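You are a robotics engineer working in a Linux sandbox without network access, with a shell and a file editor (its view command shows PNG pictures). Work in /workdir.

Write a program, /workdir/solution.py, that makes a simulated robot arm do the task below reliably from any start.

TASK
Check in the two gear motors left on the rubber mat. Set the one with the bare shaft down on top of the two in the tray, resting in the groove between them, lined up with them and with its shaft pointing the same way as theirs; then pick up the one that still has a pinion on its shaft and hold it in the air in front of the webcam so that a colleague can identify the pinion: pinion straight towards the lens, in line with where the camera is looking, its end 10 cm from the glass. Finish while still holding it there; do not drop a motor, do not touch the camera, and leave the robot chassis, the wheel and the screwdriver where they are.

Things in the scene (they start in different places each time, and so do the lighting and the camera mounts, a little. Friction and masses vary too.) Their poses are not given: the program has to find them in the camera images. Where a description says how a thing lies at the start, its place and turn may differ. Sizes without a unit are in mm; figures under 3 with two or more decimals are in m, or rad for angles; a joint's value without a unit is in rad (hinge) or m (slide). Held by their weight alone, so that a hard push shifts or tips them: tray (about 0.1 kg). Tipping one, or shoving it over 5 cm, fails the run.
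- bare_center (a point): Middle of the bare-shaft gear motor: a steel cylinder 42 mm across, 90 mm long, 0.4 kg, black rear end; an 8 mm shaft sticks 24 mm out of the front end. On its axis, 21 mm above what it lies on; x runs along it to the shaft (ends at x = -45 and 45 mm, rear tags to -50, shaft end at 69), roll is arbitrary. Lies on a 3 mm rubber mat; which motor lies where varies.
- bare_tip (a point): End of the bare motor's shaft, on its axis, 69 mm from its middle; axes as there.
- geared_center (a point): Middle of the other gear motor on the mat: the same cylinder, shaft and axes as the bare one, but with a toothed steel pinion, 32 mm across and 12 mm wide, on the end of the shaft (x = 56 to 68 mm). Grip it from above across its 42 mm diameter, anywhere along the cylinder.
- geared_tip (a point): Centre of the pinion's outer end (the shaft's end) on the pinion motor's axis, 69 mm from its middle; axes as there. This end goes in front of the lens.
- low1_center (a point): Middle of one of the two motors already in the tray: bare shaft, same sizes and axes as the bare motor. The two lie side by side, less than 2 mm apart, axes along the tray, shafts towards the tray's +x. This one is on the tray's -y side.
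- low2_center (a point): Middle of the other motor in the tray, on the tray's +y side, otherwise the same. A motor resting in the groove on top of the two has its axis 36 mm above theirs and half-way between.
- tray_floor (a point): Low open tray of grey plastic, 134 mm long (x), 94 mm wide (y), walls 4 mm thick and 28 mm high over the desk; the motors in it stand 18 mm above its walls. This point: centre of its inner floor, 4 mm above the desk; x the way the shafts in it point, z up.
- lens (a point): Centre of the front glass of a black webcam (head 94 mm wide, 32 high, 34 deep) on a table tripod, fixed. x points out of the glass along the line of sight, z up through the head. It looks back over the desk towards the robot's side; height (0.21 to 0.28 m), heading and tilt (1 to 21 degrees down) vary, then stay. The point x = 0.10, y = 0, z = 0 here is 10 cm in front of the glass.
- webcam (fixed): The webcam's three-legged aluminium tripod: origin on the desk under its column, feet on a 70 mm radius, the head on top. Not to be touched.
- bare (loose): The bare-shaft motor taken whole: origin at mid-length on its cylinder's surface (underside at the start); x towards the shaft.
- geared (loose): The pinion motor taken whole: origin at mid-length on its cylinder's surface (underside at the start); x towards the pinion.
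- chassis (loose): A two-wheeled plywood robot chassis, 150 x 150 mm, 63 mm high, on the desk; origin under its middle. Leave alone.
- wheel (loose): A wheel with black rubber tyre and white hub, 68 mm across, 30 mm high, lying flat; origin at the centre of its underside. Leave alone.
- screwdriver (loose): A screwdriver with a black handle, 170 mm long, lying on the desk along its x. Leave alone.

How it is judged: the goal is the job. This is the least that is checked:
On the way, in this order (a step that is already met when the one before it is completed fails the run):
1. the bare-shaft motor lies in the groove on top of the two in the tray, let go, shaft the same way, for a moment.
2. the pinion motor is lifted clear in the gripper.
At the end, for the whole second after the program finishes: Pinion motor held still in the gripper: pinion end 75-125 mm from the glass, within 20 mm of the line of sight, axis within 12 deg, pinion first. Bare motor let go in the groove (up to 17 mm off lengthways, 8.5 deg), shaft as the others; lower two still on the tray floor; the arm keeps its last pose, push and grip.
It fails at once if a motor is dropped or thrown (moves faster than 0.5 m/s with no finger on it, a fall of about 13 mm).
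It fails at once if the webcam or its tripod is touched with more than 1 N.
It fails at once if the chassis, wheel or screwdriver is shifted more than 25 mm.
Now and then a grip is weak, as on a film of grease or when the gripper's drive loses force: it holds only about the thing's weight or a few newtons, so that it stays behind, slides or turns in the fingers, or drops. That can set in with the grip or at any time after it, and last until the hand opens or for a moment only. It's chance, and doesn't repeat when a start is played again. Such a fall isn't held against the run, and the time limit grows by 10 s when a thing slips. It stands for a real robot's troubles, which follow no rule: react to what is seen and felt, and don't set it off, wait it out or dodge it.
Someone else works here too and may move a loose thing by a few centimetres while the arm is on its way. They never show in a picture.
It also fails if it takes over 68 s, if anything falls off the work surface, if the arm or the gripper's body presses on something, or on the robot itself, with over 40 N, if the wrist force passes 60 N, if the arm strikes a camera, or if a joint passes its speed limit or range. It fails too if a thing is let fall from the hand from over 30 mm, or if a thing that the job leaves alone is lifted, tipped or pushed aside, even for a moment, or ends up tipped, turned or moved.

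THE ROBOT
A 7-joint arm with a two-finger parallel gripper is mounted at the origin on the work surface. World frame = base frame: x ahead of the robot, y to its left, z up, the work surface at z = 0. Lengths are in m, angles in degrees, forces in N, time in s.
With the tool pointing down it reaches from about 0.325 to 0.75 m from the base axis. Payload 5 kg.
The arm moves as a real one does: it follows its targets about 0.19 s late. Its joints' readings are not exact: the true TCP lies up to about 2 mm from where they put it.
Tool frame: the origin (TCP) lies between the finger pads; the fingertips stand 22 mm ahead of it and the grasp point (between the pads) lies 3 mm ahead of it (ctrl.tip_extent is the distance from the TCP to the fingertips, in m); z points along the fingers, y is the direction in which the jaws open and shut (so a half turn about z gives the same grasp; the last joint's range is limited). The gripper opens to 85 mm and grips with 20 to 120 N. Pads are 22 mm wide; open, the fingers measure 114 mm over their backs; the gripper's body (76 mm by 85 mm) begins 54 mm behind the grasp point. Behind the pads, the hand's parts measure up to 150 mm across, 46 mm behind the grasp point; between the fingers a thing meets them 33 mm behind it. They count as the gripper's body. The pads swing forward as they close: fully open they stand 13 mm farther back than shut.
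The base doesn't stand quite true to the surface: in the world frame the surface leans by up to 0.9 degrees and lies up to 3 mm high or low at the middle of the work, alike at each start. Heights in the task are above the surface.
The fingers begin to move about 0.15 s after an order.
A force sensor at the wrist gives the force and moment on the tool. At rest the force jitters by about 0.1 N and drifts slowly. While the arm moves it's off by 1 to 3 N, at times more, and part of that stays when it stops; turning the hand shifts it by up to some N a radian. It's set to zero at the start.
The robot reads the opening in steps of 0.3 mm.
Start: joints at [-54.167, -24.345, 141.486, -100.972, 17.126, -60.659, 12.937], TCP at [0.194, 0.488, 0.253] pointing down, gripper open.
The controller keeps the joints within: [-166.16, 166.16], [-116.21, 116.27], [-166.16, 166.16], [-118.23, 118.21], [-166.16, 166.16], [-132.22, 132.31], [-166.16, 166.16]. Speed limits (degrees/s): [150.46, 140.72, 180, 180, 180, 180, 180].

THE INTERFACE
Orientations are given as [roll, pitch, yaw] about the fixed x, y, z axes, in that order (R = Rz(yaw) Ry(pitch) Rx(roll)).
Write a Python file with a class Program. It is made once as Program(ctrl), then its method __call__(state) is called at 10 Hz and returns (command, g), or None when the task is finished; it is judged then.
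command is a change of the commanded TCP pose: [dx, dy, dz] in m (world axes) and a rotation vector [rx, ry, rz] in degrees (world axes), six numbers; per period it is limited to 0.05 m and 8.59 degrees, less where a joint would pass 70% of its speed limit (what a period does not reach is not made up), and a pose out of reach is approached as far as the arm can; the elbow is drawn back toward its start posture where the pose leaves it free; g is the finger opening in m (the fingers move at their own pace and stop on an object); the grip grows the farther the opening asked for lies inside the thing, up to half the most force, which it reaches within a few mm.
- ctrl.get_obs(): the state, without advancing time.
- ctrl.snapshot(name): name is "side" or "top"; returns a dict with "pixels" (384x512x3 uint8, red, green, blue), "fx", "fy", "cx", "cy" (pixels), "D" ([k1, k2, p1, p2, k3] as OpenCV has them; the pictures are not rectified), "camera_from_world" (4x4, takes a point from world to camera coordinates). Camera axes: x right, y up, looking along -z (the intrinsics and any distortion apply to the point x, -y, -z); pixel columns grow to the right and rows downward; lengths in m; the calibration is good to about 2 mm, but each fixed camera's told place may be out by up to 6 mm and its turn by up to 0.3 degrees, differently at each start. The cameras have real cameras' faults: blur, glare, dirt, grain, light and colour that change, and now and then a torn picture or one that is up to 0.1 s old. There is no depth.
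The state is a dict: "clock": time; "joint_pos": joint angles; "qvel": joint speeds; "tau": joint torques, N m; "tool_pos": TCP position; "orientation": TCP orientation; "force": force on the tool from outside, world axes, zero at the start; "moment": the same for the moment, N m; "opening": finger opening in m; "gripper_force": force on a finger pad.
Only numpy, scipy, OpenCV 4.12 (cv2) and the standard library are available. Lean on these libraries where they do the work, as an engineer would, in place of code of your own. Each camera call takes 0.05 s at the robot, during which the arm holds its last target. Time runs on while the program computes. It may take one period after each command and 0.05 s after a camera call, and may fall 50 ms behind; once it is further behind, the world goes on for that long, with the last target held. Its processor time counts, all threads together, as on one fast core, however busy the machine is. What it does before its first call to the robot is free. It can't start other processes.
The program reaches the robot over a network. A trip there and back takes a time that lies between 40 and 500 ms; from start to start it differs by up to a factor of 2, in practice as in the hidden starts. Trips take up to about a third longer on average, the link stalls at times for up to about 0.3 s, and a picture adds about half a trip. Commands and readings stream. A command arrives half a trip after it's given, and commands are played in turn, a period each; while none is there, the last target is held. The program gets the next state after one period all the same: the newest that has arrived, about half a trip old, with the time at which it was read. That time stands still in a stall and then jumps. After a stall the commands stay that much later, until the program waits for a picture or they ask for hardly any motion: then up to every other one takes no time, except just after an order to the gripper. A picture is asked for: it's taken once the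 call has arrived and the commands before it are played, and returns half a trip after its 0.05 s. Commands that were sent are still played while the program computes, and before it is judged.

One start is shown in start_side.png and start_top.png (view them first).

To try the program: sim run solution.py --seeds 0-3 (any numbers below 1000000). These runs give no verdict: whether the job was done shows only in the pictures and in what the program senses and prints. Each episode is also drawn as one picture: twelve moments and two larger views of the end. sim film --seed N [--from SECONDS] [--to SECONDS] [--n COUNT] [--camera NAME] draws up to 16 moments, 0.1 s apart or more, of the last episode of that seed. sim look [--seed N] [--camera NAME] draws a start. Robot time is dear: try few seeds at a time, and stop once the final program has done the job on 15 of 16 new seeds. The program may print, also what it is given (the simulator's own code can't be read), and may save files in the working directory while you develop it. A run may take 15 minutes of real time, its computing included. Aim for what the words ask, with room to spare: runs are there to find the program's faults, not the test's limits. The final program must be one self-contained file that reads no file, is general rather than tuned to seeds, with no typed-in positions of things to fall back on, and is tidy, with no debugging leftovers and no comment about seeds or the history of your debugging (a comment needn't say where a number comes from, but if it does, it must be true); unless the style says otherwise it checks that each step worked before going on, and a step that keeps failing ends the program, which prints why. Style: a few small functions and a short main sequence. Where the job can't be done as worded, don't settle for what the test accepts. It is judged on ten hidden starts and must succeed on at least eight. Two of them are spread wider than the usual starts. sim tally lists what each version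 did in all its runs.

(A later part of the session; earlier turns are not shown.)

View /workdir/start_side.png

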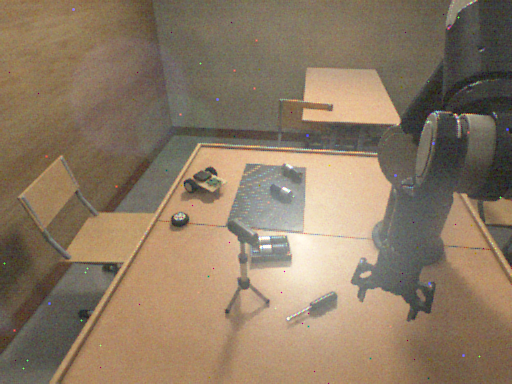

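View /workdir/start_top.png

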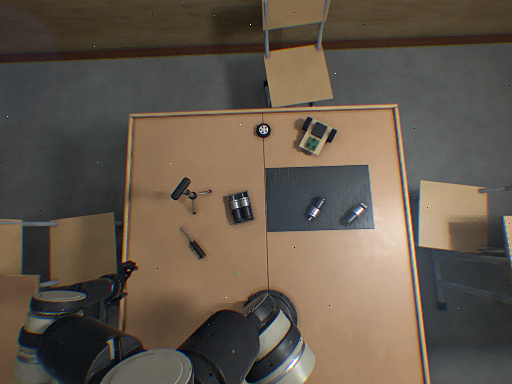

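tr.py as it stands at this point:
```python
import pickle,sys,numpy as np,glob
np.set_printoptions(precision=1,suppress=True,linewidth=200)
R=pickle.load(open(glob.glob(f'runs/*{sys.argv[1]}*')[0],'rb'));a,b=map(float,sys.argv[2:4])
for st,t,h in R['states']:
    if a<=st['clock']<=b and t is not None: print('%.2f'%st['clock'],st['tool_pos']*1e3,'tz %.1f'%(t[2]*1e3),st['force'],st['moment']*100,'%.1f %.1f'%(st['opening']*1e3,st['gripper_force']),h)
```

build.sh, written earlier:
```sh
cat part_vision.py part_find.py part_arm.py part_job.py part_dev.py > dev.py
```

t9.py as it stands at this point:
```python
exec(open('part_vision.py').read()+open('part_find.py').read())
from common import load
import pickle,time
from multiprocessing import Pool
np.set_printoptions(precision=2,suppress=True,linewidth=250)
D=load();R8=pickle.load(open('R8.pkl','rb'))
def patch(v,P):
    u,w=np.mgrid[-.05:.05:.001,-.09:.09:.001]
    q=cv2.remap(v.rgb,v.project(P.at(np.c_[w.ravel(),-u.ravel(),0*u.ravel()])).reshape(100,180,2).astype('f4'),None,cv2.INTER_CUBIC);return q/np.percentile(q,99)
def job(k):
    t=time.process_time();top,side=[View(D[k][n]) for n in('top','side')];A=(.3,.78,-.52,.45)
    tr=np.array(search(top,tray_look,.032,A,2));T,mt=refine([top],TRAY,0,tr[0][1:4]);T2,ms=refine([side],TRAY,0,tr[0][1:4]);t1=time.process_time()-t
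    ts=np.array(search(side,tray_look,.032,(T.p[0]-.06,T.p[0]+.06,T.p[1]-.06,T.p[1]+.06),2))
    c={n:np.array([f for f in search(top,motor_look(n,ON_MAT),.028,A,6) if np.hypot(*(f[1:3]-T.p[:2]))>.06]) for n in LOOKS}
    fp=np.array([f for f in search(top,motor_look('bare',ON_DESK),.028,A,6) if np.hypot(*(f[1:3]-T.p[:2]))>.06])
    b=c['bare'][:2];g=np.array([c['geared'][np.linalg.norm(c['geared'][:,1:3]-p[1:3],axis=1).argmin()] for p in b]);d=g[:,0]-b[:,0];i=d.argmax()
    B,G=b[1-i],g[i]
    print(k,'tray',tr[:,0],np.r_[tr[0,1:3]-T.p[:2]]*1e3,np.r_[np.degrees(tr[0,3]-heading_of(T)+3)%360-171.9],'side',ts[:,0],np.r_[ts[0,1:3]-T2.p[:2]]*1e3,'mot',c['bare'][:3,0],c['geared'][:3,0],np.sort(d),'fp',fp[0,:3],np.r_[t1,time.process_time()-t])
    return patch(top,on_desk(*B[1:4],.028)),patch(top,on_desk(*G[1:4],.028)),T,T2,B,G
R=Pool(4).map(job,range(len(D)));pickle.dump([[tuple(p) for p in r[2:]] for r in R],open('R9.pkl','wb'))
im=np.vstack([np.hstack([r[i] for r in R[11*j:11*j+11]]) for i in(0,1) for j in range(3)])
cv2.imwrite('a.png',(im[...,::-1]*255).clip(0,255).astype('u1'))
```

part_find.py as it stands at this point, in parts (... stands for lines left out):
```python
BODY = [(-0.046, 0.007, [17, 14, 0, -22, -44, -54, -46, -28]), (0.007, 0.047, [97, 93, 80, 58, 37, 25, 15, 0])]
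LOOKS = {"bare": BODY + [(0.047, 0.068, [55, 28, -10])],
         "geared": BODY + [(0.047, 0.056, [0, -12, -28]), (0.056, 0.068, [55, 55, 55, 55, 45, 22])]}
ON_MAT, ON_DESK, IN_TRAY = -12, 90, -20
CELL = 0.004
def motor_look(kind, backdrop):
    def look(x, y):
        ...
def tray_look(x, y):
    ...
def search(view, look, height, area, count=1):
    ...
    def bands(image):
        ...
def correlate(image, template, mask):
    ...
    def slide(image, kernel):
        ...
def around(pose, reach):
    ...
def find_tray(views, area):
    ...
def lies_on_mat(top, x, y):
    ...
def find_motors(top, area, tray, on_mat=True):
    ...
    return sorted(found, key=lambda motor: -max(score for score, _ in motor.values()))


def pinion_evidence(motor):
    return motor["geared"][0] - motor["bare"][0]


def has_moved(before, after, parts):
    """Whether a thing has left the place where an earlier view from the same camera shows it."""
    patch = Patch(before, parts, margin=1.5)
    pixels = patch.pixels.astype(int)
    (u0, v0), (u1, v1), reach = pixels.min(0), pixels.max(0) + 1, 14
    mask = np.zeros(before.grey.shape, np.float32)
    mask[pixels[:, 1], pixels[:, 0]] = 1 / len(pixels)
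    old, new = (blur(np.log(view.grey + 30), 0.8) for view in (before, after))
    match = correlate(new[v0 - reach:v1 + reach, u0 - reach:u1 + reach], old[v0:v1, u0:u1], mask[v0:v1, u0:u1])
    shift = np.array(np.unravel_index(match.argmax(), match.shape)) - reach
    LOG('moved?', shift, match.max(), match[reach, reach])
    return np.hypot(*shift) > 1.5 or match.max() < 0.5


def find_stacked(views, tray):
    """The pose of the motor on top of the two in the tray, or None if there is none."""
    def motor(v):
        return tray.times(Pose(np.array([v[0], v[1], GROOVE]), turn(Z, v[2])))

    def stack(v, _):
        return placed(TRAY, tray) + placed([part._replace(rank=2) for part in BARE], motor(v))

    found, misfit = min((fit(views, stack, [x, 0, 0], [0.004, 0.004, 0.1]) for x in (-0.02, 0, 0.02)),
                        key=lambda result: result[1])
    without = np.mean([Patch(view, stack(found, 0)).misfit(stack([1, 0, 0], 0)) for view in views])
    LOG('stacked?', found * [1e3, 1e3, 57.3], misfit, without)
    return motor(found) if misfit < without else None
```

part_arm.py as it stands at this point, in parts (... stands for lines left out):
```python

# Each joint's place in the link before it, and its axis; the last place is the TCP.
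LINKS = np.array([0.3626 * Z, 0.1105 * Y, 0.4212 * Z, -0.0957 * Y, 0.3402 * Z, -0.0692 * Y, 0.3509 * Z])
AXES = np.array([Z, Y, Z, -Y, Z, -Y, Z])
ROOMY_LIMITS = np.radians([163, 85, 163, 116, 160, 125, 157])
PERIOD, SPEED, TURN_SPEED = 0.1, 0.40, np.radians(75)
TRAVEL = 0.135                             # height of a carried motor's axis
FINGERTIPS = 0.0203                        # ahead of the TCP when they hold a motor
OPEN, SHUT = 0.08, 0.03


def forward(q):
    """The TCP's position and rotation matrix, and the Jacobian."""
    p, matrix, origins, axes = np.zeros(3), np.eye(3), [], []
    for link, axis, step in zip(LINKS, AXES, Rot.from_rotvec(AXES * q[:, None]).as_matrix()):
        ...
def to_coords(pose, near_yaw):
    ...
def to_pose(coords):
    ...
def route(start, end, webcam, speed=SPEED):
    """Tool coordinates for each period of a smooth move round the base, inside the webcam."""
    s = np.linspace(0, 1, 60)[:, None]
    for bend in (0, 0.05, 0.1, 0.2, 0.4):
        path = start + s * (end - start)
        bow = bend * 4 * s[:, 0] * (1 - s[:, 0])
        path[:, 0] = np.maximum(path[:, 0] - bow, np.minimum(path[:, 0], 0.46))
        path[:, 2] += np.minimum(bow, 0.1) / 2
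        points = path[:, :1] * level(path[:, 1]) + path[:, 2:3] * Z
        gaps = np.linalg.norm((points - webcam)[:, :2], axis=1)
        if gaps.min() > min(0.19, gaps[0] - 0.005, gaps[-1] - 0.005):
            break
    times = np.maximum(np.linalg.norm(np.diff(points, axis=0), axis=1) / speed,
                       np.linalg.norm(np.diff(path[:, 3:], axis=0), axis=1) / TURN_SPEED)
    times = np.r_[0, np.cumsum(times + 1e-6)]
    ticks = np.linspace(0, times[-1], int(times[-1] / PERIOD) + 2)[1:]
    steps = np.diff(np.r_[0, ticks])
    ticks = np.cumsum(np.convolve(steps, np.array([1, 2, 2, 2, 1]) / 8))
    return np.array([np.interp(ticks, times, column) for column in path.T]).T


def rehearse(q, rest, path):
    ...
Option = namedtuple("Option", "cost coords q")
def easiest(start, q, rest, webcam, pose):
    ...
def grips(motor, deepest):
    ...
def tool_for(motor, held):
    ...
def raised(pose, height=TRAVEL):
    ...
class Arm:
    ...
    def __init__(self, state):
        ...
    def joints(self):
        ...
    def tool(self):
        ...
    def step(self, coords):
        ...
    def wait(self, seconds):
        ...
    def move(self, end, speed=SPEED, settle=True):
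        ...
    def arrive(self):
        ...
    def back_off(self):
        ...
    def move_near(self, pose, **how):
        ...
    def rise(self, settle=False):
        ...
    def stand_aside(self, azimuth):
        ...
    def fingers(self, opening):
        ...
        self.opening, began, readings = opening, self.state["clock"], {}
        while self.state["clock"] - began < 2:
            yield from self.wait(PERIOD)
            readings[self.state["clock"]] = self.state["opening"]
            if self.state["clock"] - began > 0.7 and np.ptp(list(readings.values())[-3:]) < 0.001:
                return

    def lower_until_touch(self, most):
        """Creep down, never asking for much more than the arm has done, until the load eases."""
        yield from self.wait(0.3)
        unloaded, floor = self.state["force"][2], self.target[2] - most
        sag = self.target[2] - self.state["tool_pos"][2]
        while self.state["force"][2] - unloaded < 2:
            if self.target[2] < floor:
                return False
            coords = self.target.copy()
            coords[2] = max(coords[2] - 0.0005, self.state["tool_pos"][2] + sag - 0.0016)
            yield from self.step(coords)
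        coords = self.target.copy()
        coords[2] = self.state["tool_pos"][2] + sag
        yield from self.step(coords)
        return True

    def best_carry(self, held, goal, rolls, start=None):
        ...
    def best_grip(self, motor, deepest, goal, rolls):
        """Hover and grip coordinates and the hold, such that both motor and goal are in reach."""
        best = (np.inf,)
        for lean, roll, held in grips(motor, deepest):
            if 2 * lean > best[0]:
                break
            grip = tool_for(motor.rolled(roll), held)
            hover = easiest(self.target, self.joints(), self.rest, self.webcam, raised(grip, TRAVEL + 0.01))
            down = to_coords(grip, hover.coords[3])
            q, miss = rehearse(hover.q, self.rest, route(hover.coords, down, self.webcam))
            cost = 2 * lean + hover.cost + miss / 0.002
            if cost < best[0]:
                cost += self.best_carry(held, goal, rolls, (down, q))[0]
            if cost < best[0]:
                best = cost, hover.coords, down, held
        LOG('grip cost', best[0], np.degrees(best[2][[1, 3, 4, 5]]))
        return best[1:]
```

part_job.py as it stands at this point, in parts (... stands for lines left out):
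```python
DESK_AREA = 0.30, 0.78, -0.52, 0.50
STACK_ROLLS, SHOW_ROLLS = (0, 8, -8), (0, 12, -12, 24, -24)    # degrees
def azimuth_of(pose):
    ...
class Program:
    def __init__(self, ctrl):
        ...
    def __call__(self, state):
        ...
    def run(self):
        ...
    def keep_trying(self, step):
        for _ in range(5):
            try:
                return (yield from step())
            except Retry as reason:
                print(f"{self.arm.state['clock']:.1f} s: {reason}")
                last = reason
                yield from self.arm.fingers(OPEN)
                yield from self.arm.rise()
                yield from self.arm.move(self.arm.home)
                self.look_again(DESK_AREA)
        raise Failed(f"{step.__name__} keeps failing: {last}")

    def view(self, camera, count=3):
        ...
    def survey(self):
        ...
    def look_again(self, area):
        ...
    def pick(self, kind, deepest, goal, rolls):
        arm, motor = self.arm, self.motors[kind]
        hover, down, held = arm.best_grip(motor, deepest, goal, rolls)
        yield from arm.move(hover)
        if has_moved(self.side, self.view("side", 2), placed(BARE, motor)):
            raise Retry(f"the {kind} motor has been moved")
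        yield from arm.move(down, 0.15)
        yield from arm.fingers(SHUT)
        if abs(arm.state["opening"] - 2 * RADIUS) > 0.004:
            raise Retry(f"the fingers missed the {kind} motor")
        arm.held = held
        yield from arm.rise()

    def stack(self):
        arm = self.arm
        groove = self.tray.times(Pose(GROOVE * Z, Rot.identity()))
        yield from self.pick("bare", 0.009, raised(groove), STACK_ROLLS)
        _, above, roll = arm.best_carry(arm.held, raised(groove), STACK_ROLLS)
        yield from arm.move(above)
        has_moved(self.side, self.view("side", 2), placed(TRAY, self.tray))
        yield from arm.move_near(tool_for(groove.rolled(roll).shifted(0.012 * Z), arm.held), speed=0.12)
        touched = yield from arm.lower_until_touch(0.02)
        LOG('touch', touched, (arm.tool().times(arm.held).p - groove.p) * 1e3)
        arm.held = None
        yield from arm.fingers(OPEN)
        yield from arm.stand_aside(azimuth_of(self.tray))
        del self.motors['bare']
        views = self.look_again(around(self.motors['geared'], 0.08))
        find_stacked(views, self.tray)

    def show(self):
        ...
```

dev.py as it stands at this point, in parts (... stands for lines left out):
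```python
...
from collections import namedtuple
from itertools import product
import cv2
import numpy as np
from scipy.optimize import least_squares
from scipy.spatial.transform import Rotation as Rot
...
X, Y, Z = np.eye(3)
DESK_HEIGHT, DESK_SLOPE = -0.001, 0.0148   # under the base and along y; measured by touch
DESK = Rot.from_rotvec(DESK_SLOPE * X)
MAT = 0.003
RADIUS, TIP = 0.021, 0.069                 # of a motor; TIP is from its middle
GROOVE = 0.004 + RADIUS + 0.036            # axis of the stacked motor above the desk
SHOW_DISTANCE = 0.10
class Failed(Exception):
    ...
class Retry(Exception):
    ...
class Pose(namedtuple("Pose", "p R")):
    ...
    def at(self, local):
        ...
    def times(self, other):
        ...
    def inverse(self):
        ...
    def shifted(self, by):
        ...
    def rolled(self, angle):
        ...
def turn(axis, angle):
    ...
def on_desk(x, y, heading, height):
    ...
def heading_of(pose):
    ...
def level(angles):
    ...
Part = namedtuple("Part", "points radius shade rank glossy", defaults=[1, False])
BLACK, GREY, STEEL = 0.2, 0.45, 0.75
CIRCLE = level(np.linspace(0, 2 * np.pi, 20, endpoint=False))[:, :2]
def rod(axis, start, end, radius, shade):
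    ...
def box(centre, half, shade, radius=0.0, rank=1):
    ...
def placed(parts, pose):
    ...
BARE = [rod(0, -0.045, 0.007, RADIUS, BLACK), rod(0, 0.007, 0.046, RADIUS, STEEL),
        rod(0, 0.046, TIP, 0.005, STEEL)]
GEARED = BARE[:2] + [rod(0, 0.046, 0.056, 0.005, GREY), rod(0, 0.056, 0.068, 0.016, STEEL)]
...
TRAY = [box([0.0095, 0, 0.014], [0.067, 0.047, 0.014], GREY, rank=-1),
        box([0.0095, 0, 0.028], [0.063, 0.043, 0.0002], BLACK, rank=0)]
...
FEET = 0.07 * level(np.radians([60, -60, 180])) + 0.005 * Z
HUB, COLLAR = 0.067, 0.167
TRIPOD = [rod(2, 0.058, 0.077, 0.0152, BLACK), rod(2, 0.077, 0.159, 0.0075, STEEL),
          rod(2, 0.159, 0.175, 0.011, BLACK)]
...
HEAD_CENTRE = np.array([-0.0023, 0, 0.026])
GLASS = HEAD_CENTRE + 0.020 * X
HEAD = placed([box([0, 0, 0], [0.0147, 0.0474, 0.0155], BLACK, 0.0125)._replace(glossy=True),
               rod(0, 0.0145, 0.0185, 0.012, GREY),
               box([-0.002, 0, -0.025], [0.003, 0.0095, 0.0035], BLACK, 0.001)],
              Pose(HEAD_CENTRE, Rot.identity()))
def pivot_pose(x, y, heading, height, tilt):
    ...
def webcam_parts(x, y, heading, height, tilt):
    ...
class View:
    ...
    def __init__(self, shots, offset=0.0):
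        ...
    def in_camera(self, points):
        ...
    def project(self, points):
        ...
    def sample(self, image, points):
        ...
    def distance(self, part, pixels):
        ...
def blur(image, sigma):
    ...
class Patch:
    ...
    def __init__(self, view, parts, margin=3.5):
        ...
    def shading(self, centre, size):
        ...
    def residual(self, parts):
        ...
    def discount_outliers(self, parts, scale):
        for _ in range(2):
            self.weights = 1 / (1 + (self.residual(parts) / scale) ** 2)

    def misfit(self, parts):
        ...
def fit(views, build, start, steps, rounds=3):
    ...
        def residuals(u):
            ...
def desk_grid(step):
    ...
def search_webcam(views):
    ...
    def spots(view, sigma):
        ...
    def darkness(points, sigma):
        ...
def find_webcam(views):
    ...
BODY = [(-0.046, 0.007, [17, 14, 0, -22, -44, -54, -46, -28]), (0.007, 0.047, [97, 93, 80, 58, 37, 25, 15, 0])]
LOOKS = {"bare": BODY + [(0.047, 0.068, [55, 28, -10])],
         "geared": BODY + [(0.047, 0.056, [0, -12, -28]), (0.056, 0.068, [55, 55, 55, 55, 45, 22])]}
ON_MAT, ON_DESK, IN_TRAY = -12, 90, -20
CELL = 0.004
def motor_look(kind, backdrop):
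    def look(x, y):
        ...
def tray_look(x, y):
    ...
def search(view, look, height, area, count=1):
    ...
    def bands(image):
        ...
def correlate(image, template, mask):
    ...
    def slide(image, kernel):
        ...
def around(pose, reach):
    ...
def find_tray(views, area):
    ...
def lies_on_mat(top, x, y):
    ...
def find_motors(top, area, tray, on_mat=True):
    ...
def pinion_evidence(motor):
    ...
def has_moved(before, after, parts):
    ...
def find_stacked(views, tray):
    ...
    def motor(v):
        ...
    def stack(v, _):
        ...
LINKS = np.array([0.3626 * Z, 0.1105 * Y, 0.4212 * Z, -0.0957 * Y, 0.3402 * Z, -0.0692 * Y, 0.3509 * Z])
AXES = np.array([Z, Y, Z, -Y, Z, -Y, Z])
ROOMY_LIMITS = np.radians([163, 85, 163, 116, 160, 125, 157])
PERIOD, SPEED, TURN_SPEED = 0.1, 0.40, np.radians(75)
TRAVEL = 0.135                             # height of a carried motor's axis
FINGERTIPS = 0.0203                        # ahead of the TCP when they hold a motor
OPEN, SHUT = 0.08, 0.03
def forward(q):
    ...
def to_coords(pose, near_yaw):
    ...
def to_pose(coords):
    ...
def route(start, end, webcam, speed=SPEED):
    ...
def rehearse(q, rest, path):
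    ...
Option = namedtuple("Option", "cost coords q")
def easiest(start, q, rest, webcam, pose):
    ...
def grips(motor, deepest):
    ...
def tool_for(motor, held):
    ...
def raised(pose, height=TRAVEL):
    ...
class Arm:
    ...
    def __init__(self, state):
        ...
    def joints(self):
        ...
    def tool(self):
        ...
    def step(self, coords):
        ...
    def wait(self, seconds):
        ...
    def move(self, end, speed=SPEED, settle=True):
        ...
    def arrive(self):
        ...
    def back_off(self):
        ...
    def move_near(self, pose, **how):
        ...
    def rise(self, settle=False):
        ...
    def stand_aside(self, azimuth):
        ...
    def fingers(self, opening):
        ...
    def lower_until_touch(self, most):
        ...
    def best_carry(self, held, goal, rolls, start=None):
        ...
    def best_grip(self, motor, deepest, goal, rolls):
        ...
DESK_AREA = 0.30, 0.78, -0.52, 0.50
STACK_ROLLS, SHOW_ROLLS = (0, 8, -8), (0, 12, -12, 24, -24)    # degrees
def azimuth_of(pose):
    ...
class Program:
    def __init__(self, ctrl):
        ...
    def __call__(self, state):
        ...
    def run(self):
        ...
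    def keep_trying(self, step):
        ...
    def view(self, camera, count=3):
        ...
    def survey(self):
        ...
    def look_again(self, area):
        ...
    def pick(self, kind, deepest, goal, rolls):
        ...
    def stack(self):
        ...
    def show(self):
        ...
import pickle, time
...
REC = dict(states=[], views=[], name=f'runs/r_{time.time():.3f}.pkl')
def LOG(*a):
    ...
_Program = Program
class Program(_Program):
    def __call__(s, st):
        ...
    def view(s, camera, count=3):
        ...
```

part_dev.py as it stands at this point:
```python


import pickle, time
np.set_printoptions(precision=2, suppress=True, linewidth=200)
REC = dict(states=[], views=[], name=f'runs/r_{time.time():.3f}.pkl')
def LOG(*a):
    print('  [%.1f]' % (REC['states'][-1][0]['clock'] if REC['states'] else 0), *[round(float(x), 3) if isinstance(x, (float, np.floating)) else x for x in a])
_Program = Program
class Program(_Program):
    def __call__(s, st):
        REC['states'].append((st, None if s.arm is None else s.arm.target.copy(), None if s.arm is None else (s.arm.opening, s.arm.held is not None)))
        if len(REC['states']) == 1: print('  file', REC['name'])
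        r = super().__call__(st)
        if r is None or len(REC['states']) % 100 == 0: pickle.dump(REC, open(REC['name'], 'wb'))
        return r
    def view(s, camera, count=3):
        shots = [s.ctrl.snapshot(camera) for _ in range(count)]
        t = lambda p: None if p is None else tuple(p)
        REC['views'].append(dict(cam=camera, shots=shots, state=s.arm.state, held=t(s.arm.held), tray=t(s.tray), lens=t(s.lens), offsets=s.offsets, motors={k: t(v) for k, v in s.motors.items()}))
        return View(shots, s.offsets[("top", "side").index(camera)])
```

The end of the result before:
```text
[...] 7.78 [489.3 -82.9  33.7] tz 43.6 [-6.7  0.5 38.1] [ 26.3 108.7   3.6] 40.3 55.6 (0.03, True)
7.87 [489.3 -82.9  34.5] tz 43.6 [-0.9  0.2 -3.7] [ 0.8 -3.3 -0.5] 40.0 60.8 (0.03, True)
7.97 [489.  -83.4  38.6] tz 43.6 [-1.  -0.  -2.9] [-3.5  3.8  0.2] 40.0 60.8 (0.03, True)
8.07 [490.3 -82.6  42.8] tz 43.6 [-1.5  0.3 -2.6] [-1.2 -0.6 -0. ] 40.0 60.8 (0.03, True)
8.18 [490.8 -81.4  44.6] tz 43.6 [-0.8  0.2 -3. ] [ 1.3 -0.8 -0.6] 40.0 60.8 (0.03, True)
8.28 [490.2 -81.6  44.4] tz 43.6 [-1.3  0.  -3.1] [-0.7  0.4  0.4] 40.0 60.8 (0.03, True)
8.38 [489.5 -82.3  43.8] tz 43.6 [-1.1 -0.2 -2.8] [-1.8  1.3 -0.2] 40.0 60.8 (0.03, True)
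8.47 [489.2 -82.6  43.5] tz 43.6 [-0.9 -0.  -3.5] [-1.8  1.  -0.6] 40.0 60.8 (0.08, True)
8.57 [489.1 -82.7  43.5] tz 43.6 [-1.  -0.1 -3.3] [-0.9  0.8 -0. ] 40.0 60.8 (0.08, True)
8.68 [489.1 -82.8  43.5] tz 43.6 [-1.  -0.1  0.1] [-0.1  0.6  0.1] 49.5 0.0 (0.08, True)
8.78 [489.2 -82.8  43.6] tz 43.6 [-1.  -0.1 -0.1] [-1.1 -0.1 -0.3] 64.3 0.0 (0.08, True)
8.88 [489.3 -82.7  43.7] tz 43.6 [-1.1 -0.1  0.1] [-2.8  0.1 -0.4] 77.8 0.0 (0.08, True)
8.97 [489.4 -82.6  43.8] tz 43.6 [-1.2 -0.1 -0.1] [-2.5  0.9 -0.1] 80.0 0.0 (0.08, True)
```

```bash
cd /workdir; python3 tr.py 110.036 4.4 5; python3 tr.py 109.708 4.4 5; python3 tr.py 109.843 58 60
python3 - <<'E'
import pickle,glob,numpy as np
for n in('110.036','109.708'):
    R=pickle.load(open(glob.glob(f'runs/*{n}*')[0],'rb'));print(R['views'][2]['motors']['bare'][0])
E
```

```text
4.42 [ 532.4 -108.9  185.8] tz 166.8 [-2.   0.  -0.9] [ 0.3 -2.3 -1.4] 80.0 0.0 (0.08, False)
4.53 [ 531.2 -147.7  179.2] tz 159.7 [-3.1  0.5  1.4] [-0.7 -2.7 -1.6] 80.0 0.0 (0.08, False)
4.62 [ 527.3 -186.2  172.4] tz 153.3 [-1.  -1.5  1.5] [-2.4 -2.2 -0.6] 80.0 0.0 (0.08, False)
4.73 [ 520.7 -227.2  164.9] tz 148.7 [ 1.3 -1.1  2.2] [-1.8 -2.1 -1.5] 80.0 0.0 (0.08, False)
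4.83 [ 512.5 -262.4  158.2] tz 145.9 [0.7 0.8 0.1] [-4.7 -1.  -0.8] 80.0 0.0 (0.08, False)
4.92 [ 504.7 -288.9  152.9] tz 145.0 [-2.1 -1.4 -1. ] [-7.1  0.6  0.7] 80.0 0.0 (0.08, False)
4.43 [576.5 110.  184.6] tz 171.5 [-0.4  0.3  0.8] [-0.1 -0.3 -0.3] 80.0 0.0 (0.08, False)
4.53 [586.7  71.7 180. ] tz 167.0 [-0.7  1.4 -1. ] [-0.3 -2.   0.3] 80.0 0.0 (0.08, False)
4.63 [594.3  32.8 175.4] tz 162.6 [-1.5  0.4 -0. ] [-0.1 -1.3 -0.5] 80.0 0.0 (0.08, False)
4.73 [599.4  -6.6 170.9] tz 158.1 [ 1.1  0.3 -1.2] [-1.3 -1.5  0.4] 80.0 0.0 (0.08, False)
4.83 [601.9 -46.2 166.4] tz 153.7 [-0.3  1.5 -2.5] [-0.6 -2.2 -1.5] 80.0 0.0 (0.08, False)
4.93 [601.9 -85.9 161.9] tz 149.9 [ 0.3  0.3 -1.4] [-1.  -1.5 -0.1] 80.0 0.0 (0.08, False)
58.09 [473.6 -50.3  34.9] tz 33.5 [-1.1 -0.4  0.3] [-0.3 -0.   0. ] 80.0 0.0 (0.03, True)
58.19 [473.7 -50.1  34.8] tz 33.5 [-1.2 -0.1  0.2] [-1.5 -0.2 -0.3] 80.0 0.0 (0.03, True)
58.29 [473.6 -50.2  34.6] tz 33.5 [-1.   0.   0.1] [-1.1 -0.6 -0.7] 70.9 0.0 (0.03, True)
58.39 [473.4 -50.6  34.3] tz 33.5 [ 1.  -4.1  0.6] [-54.7 -23.2   0.1] 56.7 1.2 (0.03, True)
58.49 [473.2 -50.8  34. ] tz 33.5 [-2.4  6.3 10.5] [151.   25.6  -0.3] 41.3 10.2 (0.03, True)
58.59 [473.2 -50.8  34. ] tz 33.5 [-9.2  2.8 49.7] [ 75.5 162.3   1.3] 40.3 55.1 (0.03, True)
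58.69 [473.3 -50.8  34. ] tz 33.5 [-0.6 -0.  -1. ] [ 4.8 -1.8 -1.5] 40.0 64.0 (0.03, True)
58.79 [473.3 -50.8  33.9] tz 33.5 [-0.2  0.  -0. ] [  1.2 -12.3  -1.2] 41.3 18.0 (0.03, True)
58.89 [473.2 -50.8  33.9] tz 33.5 [0.1 0.5 1.4] [ 12.8 -13.9  -0.9] 41.3 16.0 (0.03, True)
58.99 [473.2 -50.8  33.9] tz 33.5 [-0.1  0.4  1.5] [ 13.5 -14.9  -0.6] 41.3 16.0 (0.03, True)
59.09 [473.2 -50.8  33.9] tz 36.3 [-0.2  0.5  1.5] [ 12.2 -12.6  -0.6] 41.3 16.0 (0.03, True)
59.19 [473.2 -50.8  33.9] tz 44.7 [-0.2  0.2  1.2] [  9.  -11.   -0.4] 41.3 16.0 (0.03, True)
59.29 [472.8 -51.1  34.9] tz 58.6 [-0.5  0.7 -1.8] [ 6.8 -4.2  0.6] 41.3 15.4 (0.03, True)
59.39 [472.  -52.5  40.3] tz 78.1 [-1.5 -0.7 -1.2] [ 0.  -1.2  1.7] 41.3 13.1 (0.03, True)
59.49 [472.  -53.   51.6] tz 100.4 [-0.5 -0.3  6.3] [-7.6 -0.3 -0.1] 36.5 8.7 (0.03, True)
59.58 [472.9 -52.3  66.9] tz 119.9 [-0.4  0.7 -0.5] [-0.8  0.  -0.6] 29.9 0.0 (0.03, True)
59.69 [474.  -51.2  88.9] tz 119.9 [-1.7  0.9  0. ] [-1.2 -0.1  0.6] 29.9 0.0 (0.08, False)
59.79 [475.4 -49.7 108.6] tz 119.9 [-1.1 -0.8  0.7] [-3.4  0.9 -0.4] 29.9 0.0 (0.08, False)
59.89 [476.6 -47.  119.4] tz 119.9 [-0.7  0.4  1. ] [ 1.1 -0.3 -0. ] 39.7 0.0 (0.08, False)
59.99 [474.9 -47.4 120.8] tz 119.9 [-0.7 -0.3  0.4] [-0.1  1.4 -0.4] 54.5 0.0 (0.08, False)
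[ 0.497     -0.319      0.0182788]
[ 0.577    -0.235     0.019522]
```

```bash
cd /workdir; python3 - <<'E'
s=open('part_find.py').read()
a=s.index('def has_moved');b=s.index('def find_stacked')
s=s[:a]+'''def shift_seen(before, after, parts):
    """How far a thing has slid between two views of one camera; None if it isn't recognised."""
    pixels = Patch(before, parts, margin=1.5).pixels.astype(int)
    (u0, v0), (u1, v1), reach = pixels.min(0), pixels.max(0) + 1, 18
    mask = np.zeros(before.grey.shape, np.float32)
    mask[pixels[:, 1], pixels[:, 0]] = 1 / len(pixels)
    old, new = (blur(np.log(view.grey + 30), 0.8) for view in (before, after))
    new = cv2.copyMakeBorder(new, *[reach] * 4, cv2.BORDER_REPLICATE)
    match = correlate(new[v0:v1 + 2 * reach, u0:u1 + 2 * reach], old[v0:v1, u0:u1], mask[v0:v1, u0:u1])
    _, score, _, peak = cv2.minMaxLoc(cv2.resize(match, None, fx=5, fy=5, interpolation=cv2.INTER_CUBIC))
    middle = np.vstack([part.points for part in parts]).mean(0)
    per_cm = before.project(middle + 0.01 * DESK.apply([X, Y])) - before.project(middle)
    shift = 0.01 * np.linalg.solve(per_cm.T, (np.array(peak) - 2) / 5 - reach)
    LOG('shift', shift * 1e3, score)
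    return DESK.apply(np.r_[shift, 0]) if score > 0.8 else None


'''+s[b:]
open('part_find.py','w').write(s)
s=open('part_arm.py').read()
s=s.replace("OPEN, SHUT = 0.08, 0.03","OPEN, LIGHT, SHUT = 0.08, 0.0405, 0.03")
s=s.replace("""        bow = bend""","""        path[:, 2] += abs(end[2] - start[2]) * s[:, 0] * (1 - s[:, 0]) * (abs(end[1] - start[1]) > 0.1)
        bow = bend""")
s=s.replace("raised(grip, TRAVEL + 0.01))","grip.shifted(HOVER * Z))")
s=s.replace("FINGERTIPS =","HOVER = 0.075                              # above the grip, for a last look\nFINGERTIPS =")
s=s.replace("        LOG('grip cost'","        LOG('grip cost'")
s=s.replace('''    def lower_until''','''    def grip(self):
        """Squeezing drives the pads forward, so tighten only once the motor is off the ground."""
        yield from self.fingers(LIGHT)
        if abs(self.state["opening"] - 2 * RADIUS) > 0.004:
            raise Retry("the fingers did not close on the motor")
        yield from self.step(self.target + [0, 0, 0.002, 0, 0, 0])
        yield from self.step(self.target + [0, 0, 0.001, 0, 0, 0])
        yield from self.fingers(SHUT)

    def lower_until''')
open('part_arm.py','w').write(s)
s=open('part_job.py').read()
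a=s.index('        if has_moved(self.side, self.view("side", 2), placed(BARE');b=s.index("        arm.held = held")
s=s[:a]+'''        shift = shift_seen(self.side, self.view("side", 2), placed(BARE, motor))
        if shift is None:
            raise Retry(f"the {kind} motor has been moved")
        if np.linalg.norm(shift) > 0.006:
            hover, down, held = arm.best_grip(motor.shifted(shift), deepest, goal, rolls)
            yield from arm.move(hover)
        yield from arm.move(down, 0.15)
        yield from arm.grip()
'''+s[b:]
s=s.replace("has_moved(","shift_seen(").replace("for _ in range(5):","for _ in range(2):")
open('part_job.py','w').write(s)
E
sh build.sh; sim run dev.py --seeds 1-2
```

```text
seed 1: ran (36.61 s, 3.08 s of it while the program computed)
  peaks (forces smoothed over 0.04 s; joint_speed as a share of its limit): {'wrist_N': 19.93, 'joint_speed': 0.5}
  printed:
      file runs/r_1799220294.234.pkl
      [0.0] grip cost 0.159 [  -9.65 -165.      0.85    0.  ]
      [6.4] shift [-0.87  1.18] 0.977
      [14.0] shift [ 0.82 -0.78] 0.854
      [18.0] touch True [ 0.44 -0.31  3.64]
      [22.0] geared shift [1.   1.   0.01] 0.0
      [22.0] stacked? [-3.03 -3.04 -0.23] 0.266 0.363
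      [22.0] grip cost 0.609 [-38.84 -59.94  -3.66   7.79]
      [27.5] shift [-0.08  1.66] 0.947
    Done: the bare motor is stacked and the pinion is held in front of the lens.
seed 2: ran (55.14 s, 3.02 s of it while the program computed)
  peaks (forces smoothed over 0.04 s; joint_speed as a share of its limit): {'wrist_N': 14.95, 'joint_speed': 0.68}; upsets: ['bare was moved 19 mm at 4.9 s']
  printed:
      file runs/r_1799220294.234.pkl
      [0.0] grip cost 0.272 [-32.71 -97.5    0.85   0.  ]
      [6.1] shift [16.13 -7.32] 0.949
      [6.1] grip cost 0.382 [-32.47 -97.5    0.85   0.  ]
    10.9 s: the motor slipped out of the fingers
      [15.9] bare shift [20.   -8.   -0.12] 0.0
      [15.9] geared shift [0. 0. 0.] 0.0
      [15.9] grip cost 0.493 [-32.18 -97.49  -8.08   1.17]
      [21.2] resync [1.28 1.82 0.98] [-157.71  -55.59  136.48  -92.32   37.05  -47.72   64.36]
      [21.8] shift [-0.  0.] 0.979
      [28.8] resync [-0.84 -3.15 -0.75] [-117.7   -41.06  149.81  -97.9    18.47  -41.36   45.91]
      [29.4] shift [ 0.22 -0.95] 0.98
      [31.5] resync [-0.57  1.71 -0.12] [-119.78  -47.05  153.51  -98.74   21.34  -34.23   44.51]
      [35.1] touch True [ 0.41 -0.34  3.4 ]
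      [39.2] resync [12.14 -5.69 -4.23] [ -50.03  -20.82  128.6  -111.46   19.1   -56.53   42.68]
      [40.0] geared shift [-3.    1.    0.01] 7.5
      [40.0] stacked? [ 3.76  0.58 -1.75] 0.287 0.336
      [40.0] grip cost 0.154 [ -14.29 -127.5     0.85    0.  ]
      [44.8] shift [0.61 1.49] 0.984
    Done: the bare motor is stacked and the pinion is held in front of the lens.
seed 1 drawn, picture: /workdir/pics/film_42_1.png
seed 2 drawn, picture: /workdir/pics/film_42_2.png
2 run
```

View /workdir/pics/film_42_2.png

```bash
cd /workdir; sed -i "s/{time.time():.3f}.pkl'/{time.time():.3f}_{np.random.default_rng().integers(1000)}.pkl'/" part_dev.py; python3 tr.py 294.234 8 11.2;  python3 tr.py 294.234 22.8 25.3; python3 tr.py 294.234 33.5 39.3
```

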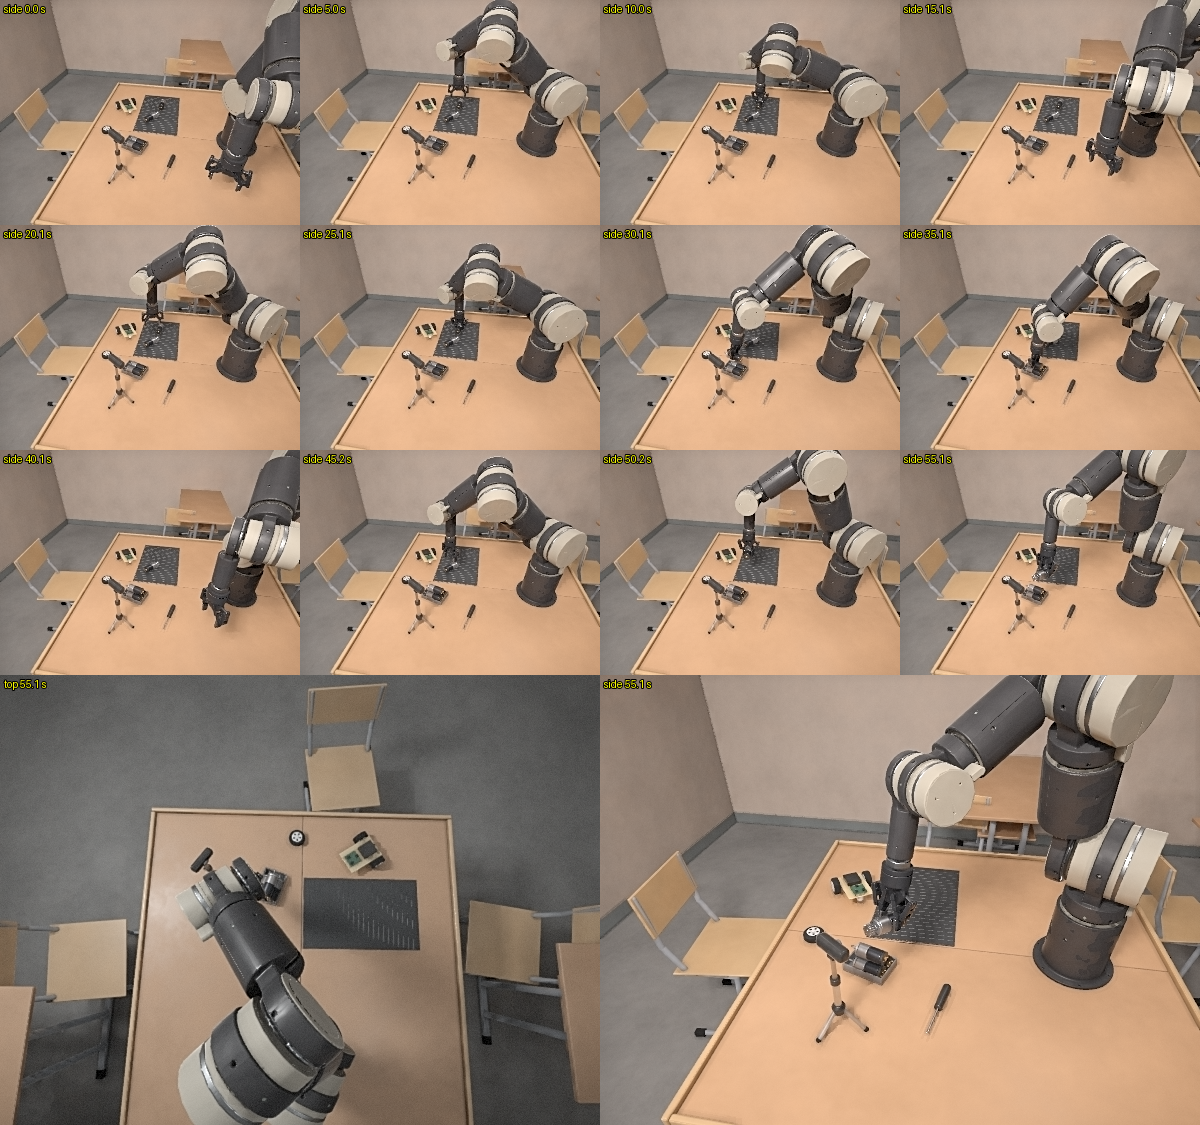

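```text
8.01 [ 513.4 -326.1   72.7] tz 43.5 [-0.9  0.4  1.2] [-0.2 -1.1  1. ] 80.0 0.0 (0.08, False)
8.10 [ 512.4 -326.    60.8] tz 35.7 [ 0.3 -0.   1.7] [-1.7 -1.2  0.3] 80.0 0.0 (0.08, False)
8.20 [ 511.3 -325.8   48.6] tz 31.0 [-0.8 -0.2  0.1] [-0.6  0.2 -0.1] 80.0 0.0 (0.08, False)
8.29 [ 511.2 -326.2   40.2] tz 29.5 [-1.4  0.4 -0.3] [-2.2 -0.6  0.2] 80.0 0.0 (0.08, False)
8.41 [ 511.6 -326.5   33.4] tz 29.5 [-0.4  0.1 -0.2] [-1.5 -1.2 -0.7] 80.0 0.0 (0.08, False)
8.50 [ 512.2 -326.4   31. ] tz 29.5 [-0.5 -0.3 -0.3] [-2.  -1.3 -0.8] 80.0 0.0 (0.08, False)
8.60 [ 513.2 -326.2   30.7] tz 29.5 [-0.5  0.1 -0.3] [-1.4 -2.3  0.1] 80.0 0.0 (0.08, False)
8.70 [ 513.7 -326.1   30.8] tz 29.5 [-0.7  0.1  0. ] [-1.3 -1.5  0.6] 80.0 0.0 (0.0405, False)
8.79 [ 513.9 -326.    30.8] tz 29.5 [-0.7  0.   0.1] [-2.  -0.9 -0.6] 80.0 0.0 (0.0405, False)
8.90 [ 513.9 -326.    30.7] tz 29.5 [-0.6  0.2  0. ] [-1.4 -0.  -1. ] 70.9 0.0 (0.0405, False)
9.00 [ 513.7 -326.1   30.4] tz 29.5 [-0.9  0.2  0.1] [-1.2 -1.   0.4] 56.7 0.0 (0.0405, False)
9.10 [ 513.4 -326.2   30. ] tz 29.5 [ 8.1 -2.3 -0.9] [ -27.2 -122.7    1.5] 41.9 6.9 (0.0405, False)
9.20 [ 513.5 -326.5   30.1] tz 29.5 [-0.9  2.6  8.2] [46.4  6.3  0. ] 41.0 27.5 (0.0405, False)
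9.30 [ 513.5 -326.5   30.1] tz 29.5 [-0.8  0.1  0.8] [-0.5 -2.8 -1.8] 41.0 26.7 (0.0405, False)
9.40 [ 513.5 -326.5   30. ] tz 31.5 [-0.4  0.3  2.4] [ 3.3 -7.7 -2.4] 41.0 26.9 (0.0405, False)
9.50 [ 513.4 -326.5   30. ] tz 32.5 [-0.4  0.1 -0.7] [-2.3 -8.7 -1.7] 41.3 20.0 (0.0405, False)
9.60 [ 513.4 -326.7   30.3] tz 32.5 [-0.4 -0.1 -1.8] [ 1.4 -7.6 -0.5] 41.3 17.7 (0.03, False)
9.62 [ 513.3 -326.7   30.4] tz 32.5 [-0.7  0.1 -1.8] [ 0.1 -5.3  0.2] 41.3 17.6 (0.03, False)
9.80 [ 513.3 -327.1   32.4] tz 32.5 [-0.9 -0.2 -1.6] [-5.   3.3 -0.6] 41.3 16.8 (0.03, False)
9.90 [ 513.6 -326.8   32.9] tz 32.5 [-1.  -0.4 -1.5] [-10.5   2.5   0.4] 41.3 16.6 (0.03, False)
10.00 [ 513.6 -326.5   32.9] tz 32.5 [-0.7 -0.6 -0.2] [-15.5  -6.6   0.1] 41.3 16.7 (0.03, False)
10.10 [ 513.5 -326.4   32.9] tz 32.5 [-0.4 -0.5 -0.8] [-13.6  -8.   -0.1] 41.3 16.7 (0.03, False)
10.19 [ 513.5 -326.3   32.9] tz 32.5 [-0.3 -0.6 -0.1] [-14.1 -11.   -0.8] 41.3 16.7 (0.03, False)
10.31 [ 513.4 -326.3   32.9] tz 32.5 [ 0.1 -0.5  0.2] [-12.8 -17.    0.6] 41.3 16.8 (0.03, False)
10.40 [ 513.4 -326.3   32.9] tz 35.3 [0.1 0.  0.2] [ -4.1 -22.    0.3] 41.3 16.8 (0.03, True)
10.51 [ 513.3 -326.2   32.9] tz 43.7 [ 0.3 -0.2  0.5] [ -7.  -21.8  -0.9] 41.3 16.8 (0.03, True)
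10.61 [ 513.  -326.2   33. ] tz 57.8 [ 0.1 -0.1 -1.5] [ -2.5 -15.    0.1] 41.3 16.6 (0.03, True)
10.70 [ 512.2 -326.2   34.3] tz 77.5 [-0.1  1.1 -2. ] [-1.4 -4.9 -0.3] 41.3 16.0 (0.03, True)
10.80 [ 511.5 -326.5   40. ] tz 100.0 [-0.9 -0.1  1.9] [-1.1 -3.   0.3] 40.6 17.4 (0.03, True)
10.90 [ 511.7 -327.    52.1] tz 119.7 [-0.9 -0.4  8.9] [-2.7  2.1 -0.3] 31.5 6.8 (0.03, True)
11.00 [ 512.  -326.6   69.1] tz 119.7 [-0.9  0.1 -0.7] [-1.8 -0.8 -0. ] 29.9 0.0 (0.08, False)
11.10 [ 512.8 -326.2   89.8] tz 119.7 [-2.6  0.2 -0. ] [-1.7 -1.8  0.5] 29.9 0.0 (0.08, False)
11.20 [ 514.5 -326.2  109.6] tz 119.7 [-0.5  0.4  1.9] [-2.4 -2.5  0.6] 29.9 0.0 (0.08, False)
22.81 [ 516.2 -326.9   71.5] tz 43.4 [-0.8 -0.1 -0. ] [10.1 -2.  -0.6] 80.0 0.0 (0.08, False)
22.91 [ 515.5 -327.1   59. ] tz 35.6 [-1.  -0.6 -0.2] [ 8.6 -3.4 -0.5] 80.0 0.0 (0.08, False)
23.01 [ 514.7 -327.3   47.5] tz 30.9 [-1.6 -0.  -0.3] [ 8.4 -2.9 -0.6] 80.0 0.0 (0.08, False)
23.11 [ 514.  -327.5   38.6] tz 29.3 [-1.2 -0.2 -0.2] [ 8.9 -3.  -0.2] 80.0 0.0 (0.08, False)
23.21 [ 514.5 -327.4   32.9] tz 29.3 [-0.3  0.2 -0.3] [ 8.2 -3.9  0.5] 80.0 0.0 (0.08, False)
23.31 [ 515.2 -327.3   30.2] tz 29.3 [-0.7  0.3  0.1] [ 9.1 -2.   0.5] 80.0 0.0 (0.08, False)
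23.41 [ 516.  -327.    29.6] tz 29.3 [-0.7  0.3 -0. ] [ 9.8 -3.9 -0.9] 80.0 0.0 (0.08, False)
23.51 [ 516.4 -326.9   29.5] tz 29.3 [-0.9  0.   0.3] [ 9.  -3.5  1.3] 80.0 0.0 (0.08, False)
23.61 [ 516.6 -326.7   29.4] tz 29.3 [-0.7  0.2  0.2] [ 9.9 -2.   0.1] 80.0 0.0 (0.08, False)
23.71 [ 516.5 -326.8   29.3] tz 29.3 [-0.9  0.2  0.1] [ 8.6 -1.6 -0.2] 80.0 0.0 (0.0405, False)
23.82 [ 516.3 -326.9   29. ] tz 29.3 [-0.9  0.   0.4] [10.5 -2.4 -1. ] 80.0 0.0 (0.0405, False)
23.92 [ 516.1 -327.    28.8] tz 29.3 [-0.9 -0.   0.4] [ 9.5 -2.2 -0.2] 69.6 0.0 (0.0405, False)
24.01 [ 516.  -327.    28.7] tz 29.3 [-0.8  0.2  0.1] [ 9.5 -1.5 -0.2] 56.7 0.0 (0.0405, False)
24.11 [ 516.  -327.    28.6] tz 29.3 [ 2.2  0.2 -2.3] [ 11.  -83.8  14.8] 41.6 3.4 (0.0405, False)
24.20 [ 516.1 -327.    28.7] tz 29.3 [-2.1  1.8 10. ] [14.5 30.8 -5.5] 41.0 27.4 (0.0405, False)
24.31 [ 516.1 -327.    28.6] tz 29.3 [-0.  -0.1  0.7] [  2.5 -13.2  -0.3] 41.0 27.0 (0.0405, False)
24.41 [ 516.1 -327.    28.6] tz 29.3 [-0.1 -0.3  0.9] [ -1.9 -12.4   2.6] 41.0 27.3 (0.0405, False)
24.51 [ 516.1 -327.    28.6] tz 31.3 [-0.1 -0.3  1. ] [ -0.7 -12.6   2.1] 41.0 27.3 (0.0405, False)
24.61 [ 516.1 -327.    28.6] tz 32.3 [-0.1 -0.2  1. ] [ -0.1 -12.2   1.7] 41.0 27.3 (0.0405, False)
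24.71 [ 516.1 -326.9   28.8] tz 32.3 [-0.8 -0.2 -3.2] [15.5 -6.9  1.5] 41.0 27.2 (0.03, False)
24.81 [ 515.9 -327.    29.9] tz 32.3 [-1.   0.6 -3.2] [20.5  0.6 -0.1] 41.0 26.8 (0.03, False)
24.91 [ 516.2 -327.4   31.2] tz 32.3 [-0.8  0.4 -3.9] [19.3 -4.5 -0. ] 40.0 61.7 (0.03, False)
25.01 [ 516.5 -327.1   31.7] tz 32.3 [-0.7  0.5 -3.8] [19.1 -4.2  1. ] 40.0 61.7 (0.03, False)
25.06 [ 516.5 -326.9   31.7] tz 32.3 [-0.8  0.3 -4.1] [20.8 -4.2  0.3] 40.0 61.7 (0.03, False)
25.21 [ 516.3 -326.8   31.7] tz 32.3 [-0.7  0.2 -4.2] [20.6 -3.3  0.2] 40.0 61.7 (0.03, False)
33.51 [603.2 138.1  82.2] tz 80.9 [-0.7 -0.2 -3.9] [ 7.8 19.8 -0.1] 40.0 61.8 (0.03, True)
33.61 [603.2 138.1  81.9] tz 80.6 [-0.7 -0.2 -3.8] [ 6.  21.2 -1.2] 40.0 61.8 (0.03, True)
33.71 [603.2 138.2  81.5] tz 80.2 [-0.7 -0.4 -3.7] [ 6.3 20.1  0.5] 40.0 61.8 (0.03, True)
33.81 [603.2 138.2  81.1] tz 79.9 [-0.6 -0.2 -3.9] [ 6.8 20.3 -0.5] 40.0 61.8 (0.03, True)
33.91 [603.2 138.2  80.8] tz 79.5 [-0.8 -0.5 -4. ] [ 6.4 20.8 -0.7] 40.0 61.8 (0.03, True)
34.01 [603.2 138.2  80.4] tz 79.1 [-0.6 -0.3 -3.9] [ 7.  19.7 -1.1] 40.0 61.8 (0.03, True)
34.11 [603.2 138.2  80. ] tz 78.7 [-0.3 -0.1 -3.8] [ 6.8 20.8 -0.8] 40.0 61.8 (0.03, True)
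34.21 [603.3 138.3  79.7] tz 78.4 [-0.5 -0.2 -4. ] [ 6.8 19.  -0.2] 40.0 61.8 (0.03, True)
34.31 [603.3 138.3  79.3] tz 78.0 [-0.4 -0.2 -4. ] [ 6.6 20.  -0.5] 40.0 61.8 (0.03, True)
34.41 [603.3 138.3  78.9] tz 77.7 [-0.6 -0.1 -3.9] [ 6.8 21.7 -0.8] 40.0 61.8 (0.03, True)
34.47 [603.3 138.3  78.7] tz 77.3 [-0.4 -0.2 -4.1] [ 5.8 20.6  0.4] 40.0 61.8 (0.03, True)
34.61 [603.3 138.3  78.2] tz 77.1 [-0.7 -0.2 -4. ] [ 6.1 20.1 -0.8] 40.0 61.8 (0.03, True)
34.71 [603.3 138.3  77.9] tz 76.6 [-0.7 -0.3 -4.1] [ 6.5 20.3  0.1] 40.0 61.8 (0.03, True)
34.81 [603.3 138.3  77.6] tz 76.2 [-0.5 -0.3 -4. ] [ 6.4 19.4  0.1] 40.0 61.8 (0.03, True)
34.91 [603.2 138.2  77.2] tz 75.9 [-0.7 -0.4 -3.7] [ 5.3 22.1 -1.3] 40.0 61.8 (0.03, True)
35.01 [603.2 138.2  76.8] tz 75.5 [-1.2 -0.8  0.2] [-6.4 18.  -0.8] 40.0 62.0 (0.03, True)
35.12 [603.4 137.9  76.6] tz 76.8 [-2.3 -2.   6.7] [-29.1  19.2  -5.9] 40.0 62.7 (0.03, True)
35.21 [603.5 137.9  76.4] tz 76.8 [-2.4 -2.1  7.8] [-33.6  22.1  -6.6] 40.0 63.0 (0.08, False)
35.31 [603.5 137.8  76.4] tz 76.8 [-2.2 -2.2  8.1] [-32.6  18.2  -7.3] 40.0 63.1 (0.08, False)
35.41 [603.4 137.9  76.3] tz 76.8 [-0.6  0.2  0.3] [4.9 7.9 0.8] 43.5 0.0 (0.08, False)
35.50 [603.4 137.8  76.3] tz 76.8 [-1.2  0.1  0.2] [ 4.3 12.8  0.2] 57.0 0.0 (0.08, False)
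35.61 [603.3 137.8  76.5] tz 76.8 [-0.6 -0.4  0. ] [ 3.3  9.5 -0.4] 72.5 0.0 (0.08, False)
35.71 [603.2 137.9  76.6] tz 76.8 [-0.5 -0.2 -0.1] [ 2.6  9.7 -0.1] 80.0 0.0 (0.08, False)
35.80 [603.2 137.9  76.7] tz 76.8 [-0.4 -0.2 -0. ] [ 2.7 10.3 -0.8] 80.0 0.0 (0.08, False)
35.91 [603.2 137.9  76.8] tz 76.8 [-0.4 -0.1 -0. ] [ 2.1  8.9 -1.6] 80.0 0.0 (0.08, False)
36.01 [603.2 138.   76.9] tz 79.6 [-0.3 -0.2  0.1] [ 2.1  8.8 -0.5] 80.0 0.0 (0.08, False)
36.11 [603.1 138.1  76.9] tz 88.2 [-0.6  0.1 -0.1] [ 3.6  9.3 -1.3] 80.0 0.0 (0.08, False)
36.21 [602.7 137.9  77.5] tz 102.4 [-0.2  0.  -0.3] [ 3.3  8.3 -0.9] 80.0 0.0 (0.08, False)
36.31 [602.  137.1  80.7] tz 119.4 [-0.8  0.4 -0.6] [4.  9.5 0.3] 80.0 0.0 (0.08, False)
36.41 [601.9 136.3  89.2] tz 133.6 [-0.7 -1.1 -2. ] [ 2.9 10.  -1.2] 80.0 0.0 (0.08, False)
36.50 [602.6 137.1 102.2] tz 142.2 [-1.3 -0.8 -1.1] [ 3.3  9.4 -0.4] 80.0 0.0 (0.08, False)
36.61 [603.7 138.8 120.4] tz 145.0 [-0.4 -0.3  0.2] [ 2.5  9.  -0.3] 80.0 0.0 (0.08, False)
36.72 [604.3 140.3 135.5] tz 147.3 [-0.5 -0.3  0.2] [ 3.4  7.7 -0.5] 80.0 0.0 (0.08, False)
36.81 [604.2 140.5 142.6] tz 154.4 [-0.2  0.3  0.5] [3.3 6.9 0.7] 80.0 0.0 (0.08, False)
36.91 [602.6 139.7 145.1] tz 166.0 [-0.1 -0.5 -0.1] [ 2.8  4.6 -0.2] 80.0 0.0 (0.08, False)
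37.02 [595.6 139.3 146.6] tz 182.1 [ 0.3 -0.4 -0.2] [-1.4  6.7 -0.4] 80.0 0.0 (0.08, False)
37.11 [584.4 143.4 152.3] tz 200.2 [ 2.2 -1.3 -0.9] [ 0.3  4.7 -0.6] 80.0 0.0 (0.08, False)
37.21 [566.3 153.6 164.4] tz 217.8 [-0.8 -1.6 -2.5] [ 1.1  5.1 -0.8] 80.0 0.0 (0.08, False)
37.31 [542.  168.4 181.4] tz 234.6 [ 1.3 -0.  -0.4] [ 0.3  6.3 -1.1] 80.0 0.0 (0.08, False)
37.42 [511.3 187.2 202.1] tz 250.3 [-1.8 -0.1  0.2] [ 3.2  6.7 -0.5] 80.0 0.0 (0.08, False)
37.50 [486.1 201.7 217.9] tz 264.3 [ 0.2 -0.1 -0.3] [ 3.2  7.9 -1.5] 80.0 0.0 (0.08, False)
37.59 [459.  217.6 234. ] tz 275.9 [-0.2 -1.2  1.3] [ 3.   8.9 -1. ] 80.0 0.0 (0.08, False)
37.59 [459.  217.6 234. ] tz 282.0 [-0.2 -1.2  1.3] [ 3.   8.9 -1. ] 80.0 0.0 (0.08, False)
37.81 [401.6 255.1 261.1] tz 282.0 [0.5 0.3 0.2] [-1.1  8.1 -0.6] 80.0 0.0 (0.08, False)
37.92 [380.2 276.3 268. ] tz 275.7 [-1.8  0.4  1.1] [ 9.4 11.7  1.2] 80.0 0.0 (0.08, False)
38.01 [367.9 287.1 271.3] tz 265.7 [ 1.  -2.1  1.7] [-3.6  1.3 -1. ] 80.0 0.0 (0.08, False)
38.12 [349.1 307.3 275. ] tz 257.3 [ 1.3 -0.9 -0.1] [-4.1 -2.2  1.7] 80.0 0.0 (0.08, False)
38.21 [326.  330.7 274.7] tz 251.9 [0.4 0.3 1.7] [ 1.8 -0.2  0.4] 80.0 0.0 (0.08, False)
38.31 [296.6 355.5 269.7] tz 250.0 [-4.  -0.3  0.2] [ 2.6  5.  -0.2] 80.0 0.0 (0.08, False)
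38.41 [271.4 377.9 262.6] tz 250.0 [-0.7 -0.4 -0.5] [ 1.8  7.8 -0.6] 80.0 0.0 (0.08, False)
38.51 [255.4 395.8 255.4] tz 250.0 [-1.4  0.8 -1.4] [6.5 8.5 0.2] 80.0 0.0 (0.08, False)
38.60 [250.  404.3 249.7] tz 250.0 [-0.3  1.2  0.2] [ 4.   2.9 -0.6] 80.0 0.0 (0.08, False)
38.71 [248.8 408.3 245.8] tz 250.0 [-0.5 -0.3 -0.3] [1.8 0.5 0.5] 80.0 0.0 (0.08, False)
38.81 [247.8 410.7 245.3] tz 250.0 [ 0.1 -0.2 -0.8] [0.9 0.7 0.6] 80.0 0.0 (0.08, False)
38.91 [246.2 412.7 245.9] tz 250.0 [-0.3 -0.4 -0. ] [ 0.9 -0.4 -0.4] 80.0 0.0 (0.08, False)
39.02 [245.1 413.9 246.2] tz 250.0 [-0.2 -0.3  0.2] [ 1.1  0.5 -0.7] 80.0 0.0 (0.08, False)
39.11 [245.  414.  246.1] tz 250.0 [-0.1 -0.4 -0.3] [-0.8 -1.  -0.5] 80.0 0.0 (0.08, False)
39.21 [245.4 413.8 245.8] tz 250.0 [-0.4 -0.3  0. ] [ 0.4  0.4 -0.3] 80.0 0.0 (0.08, False)
```

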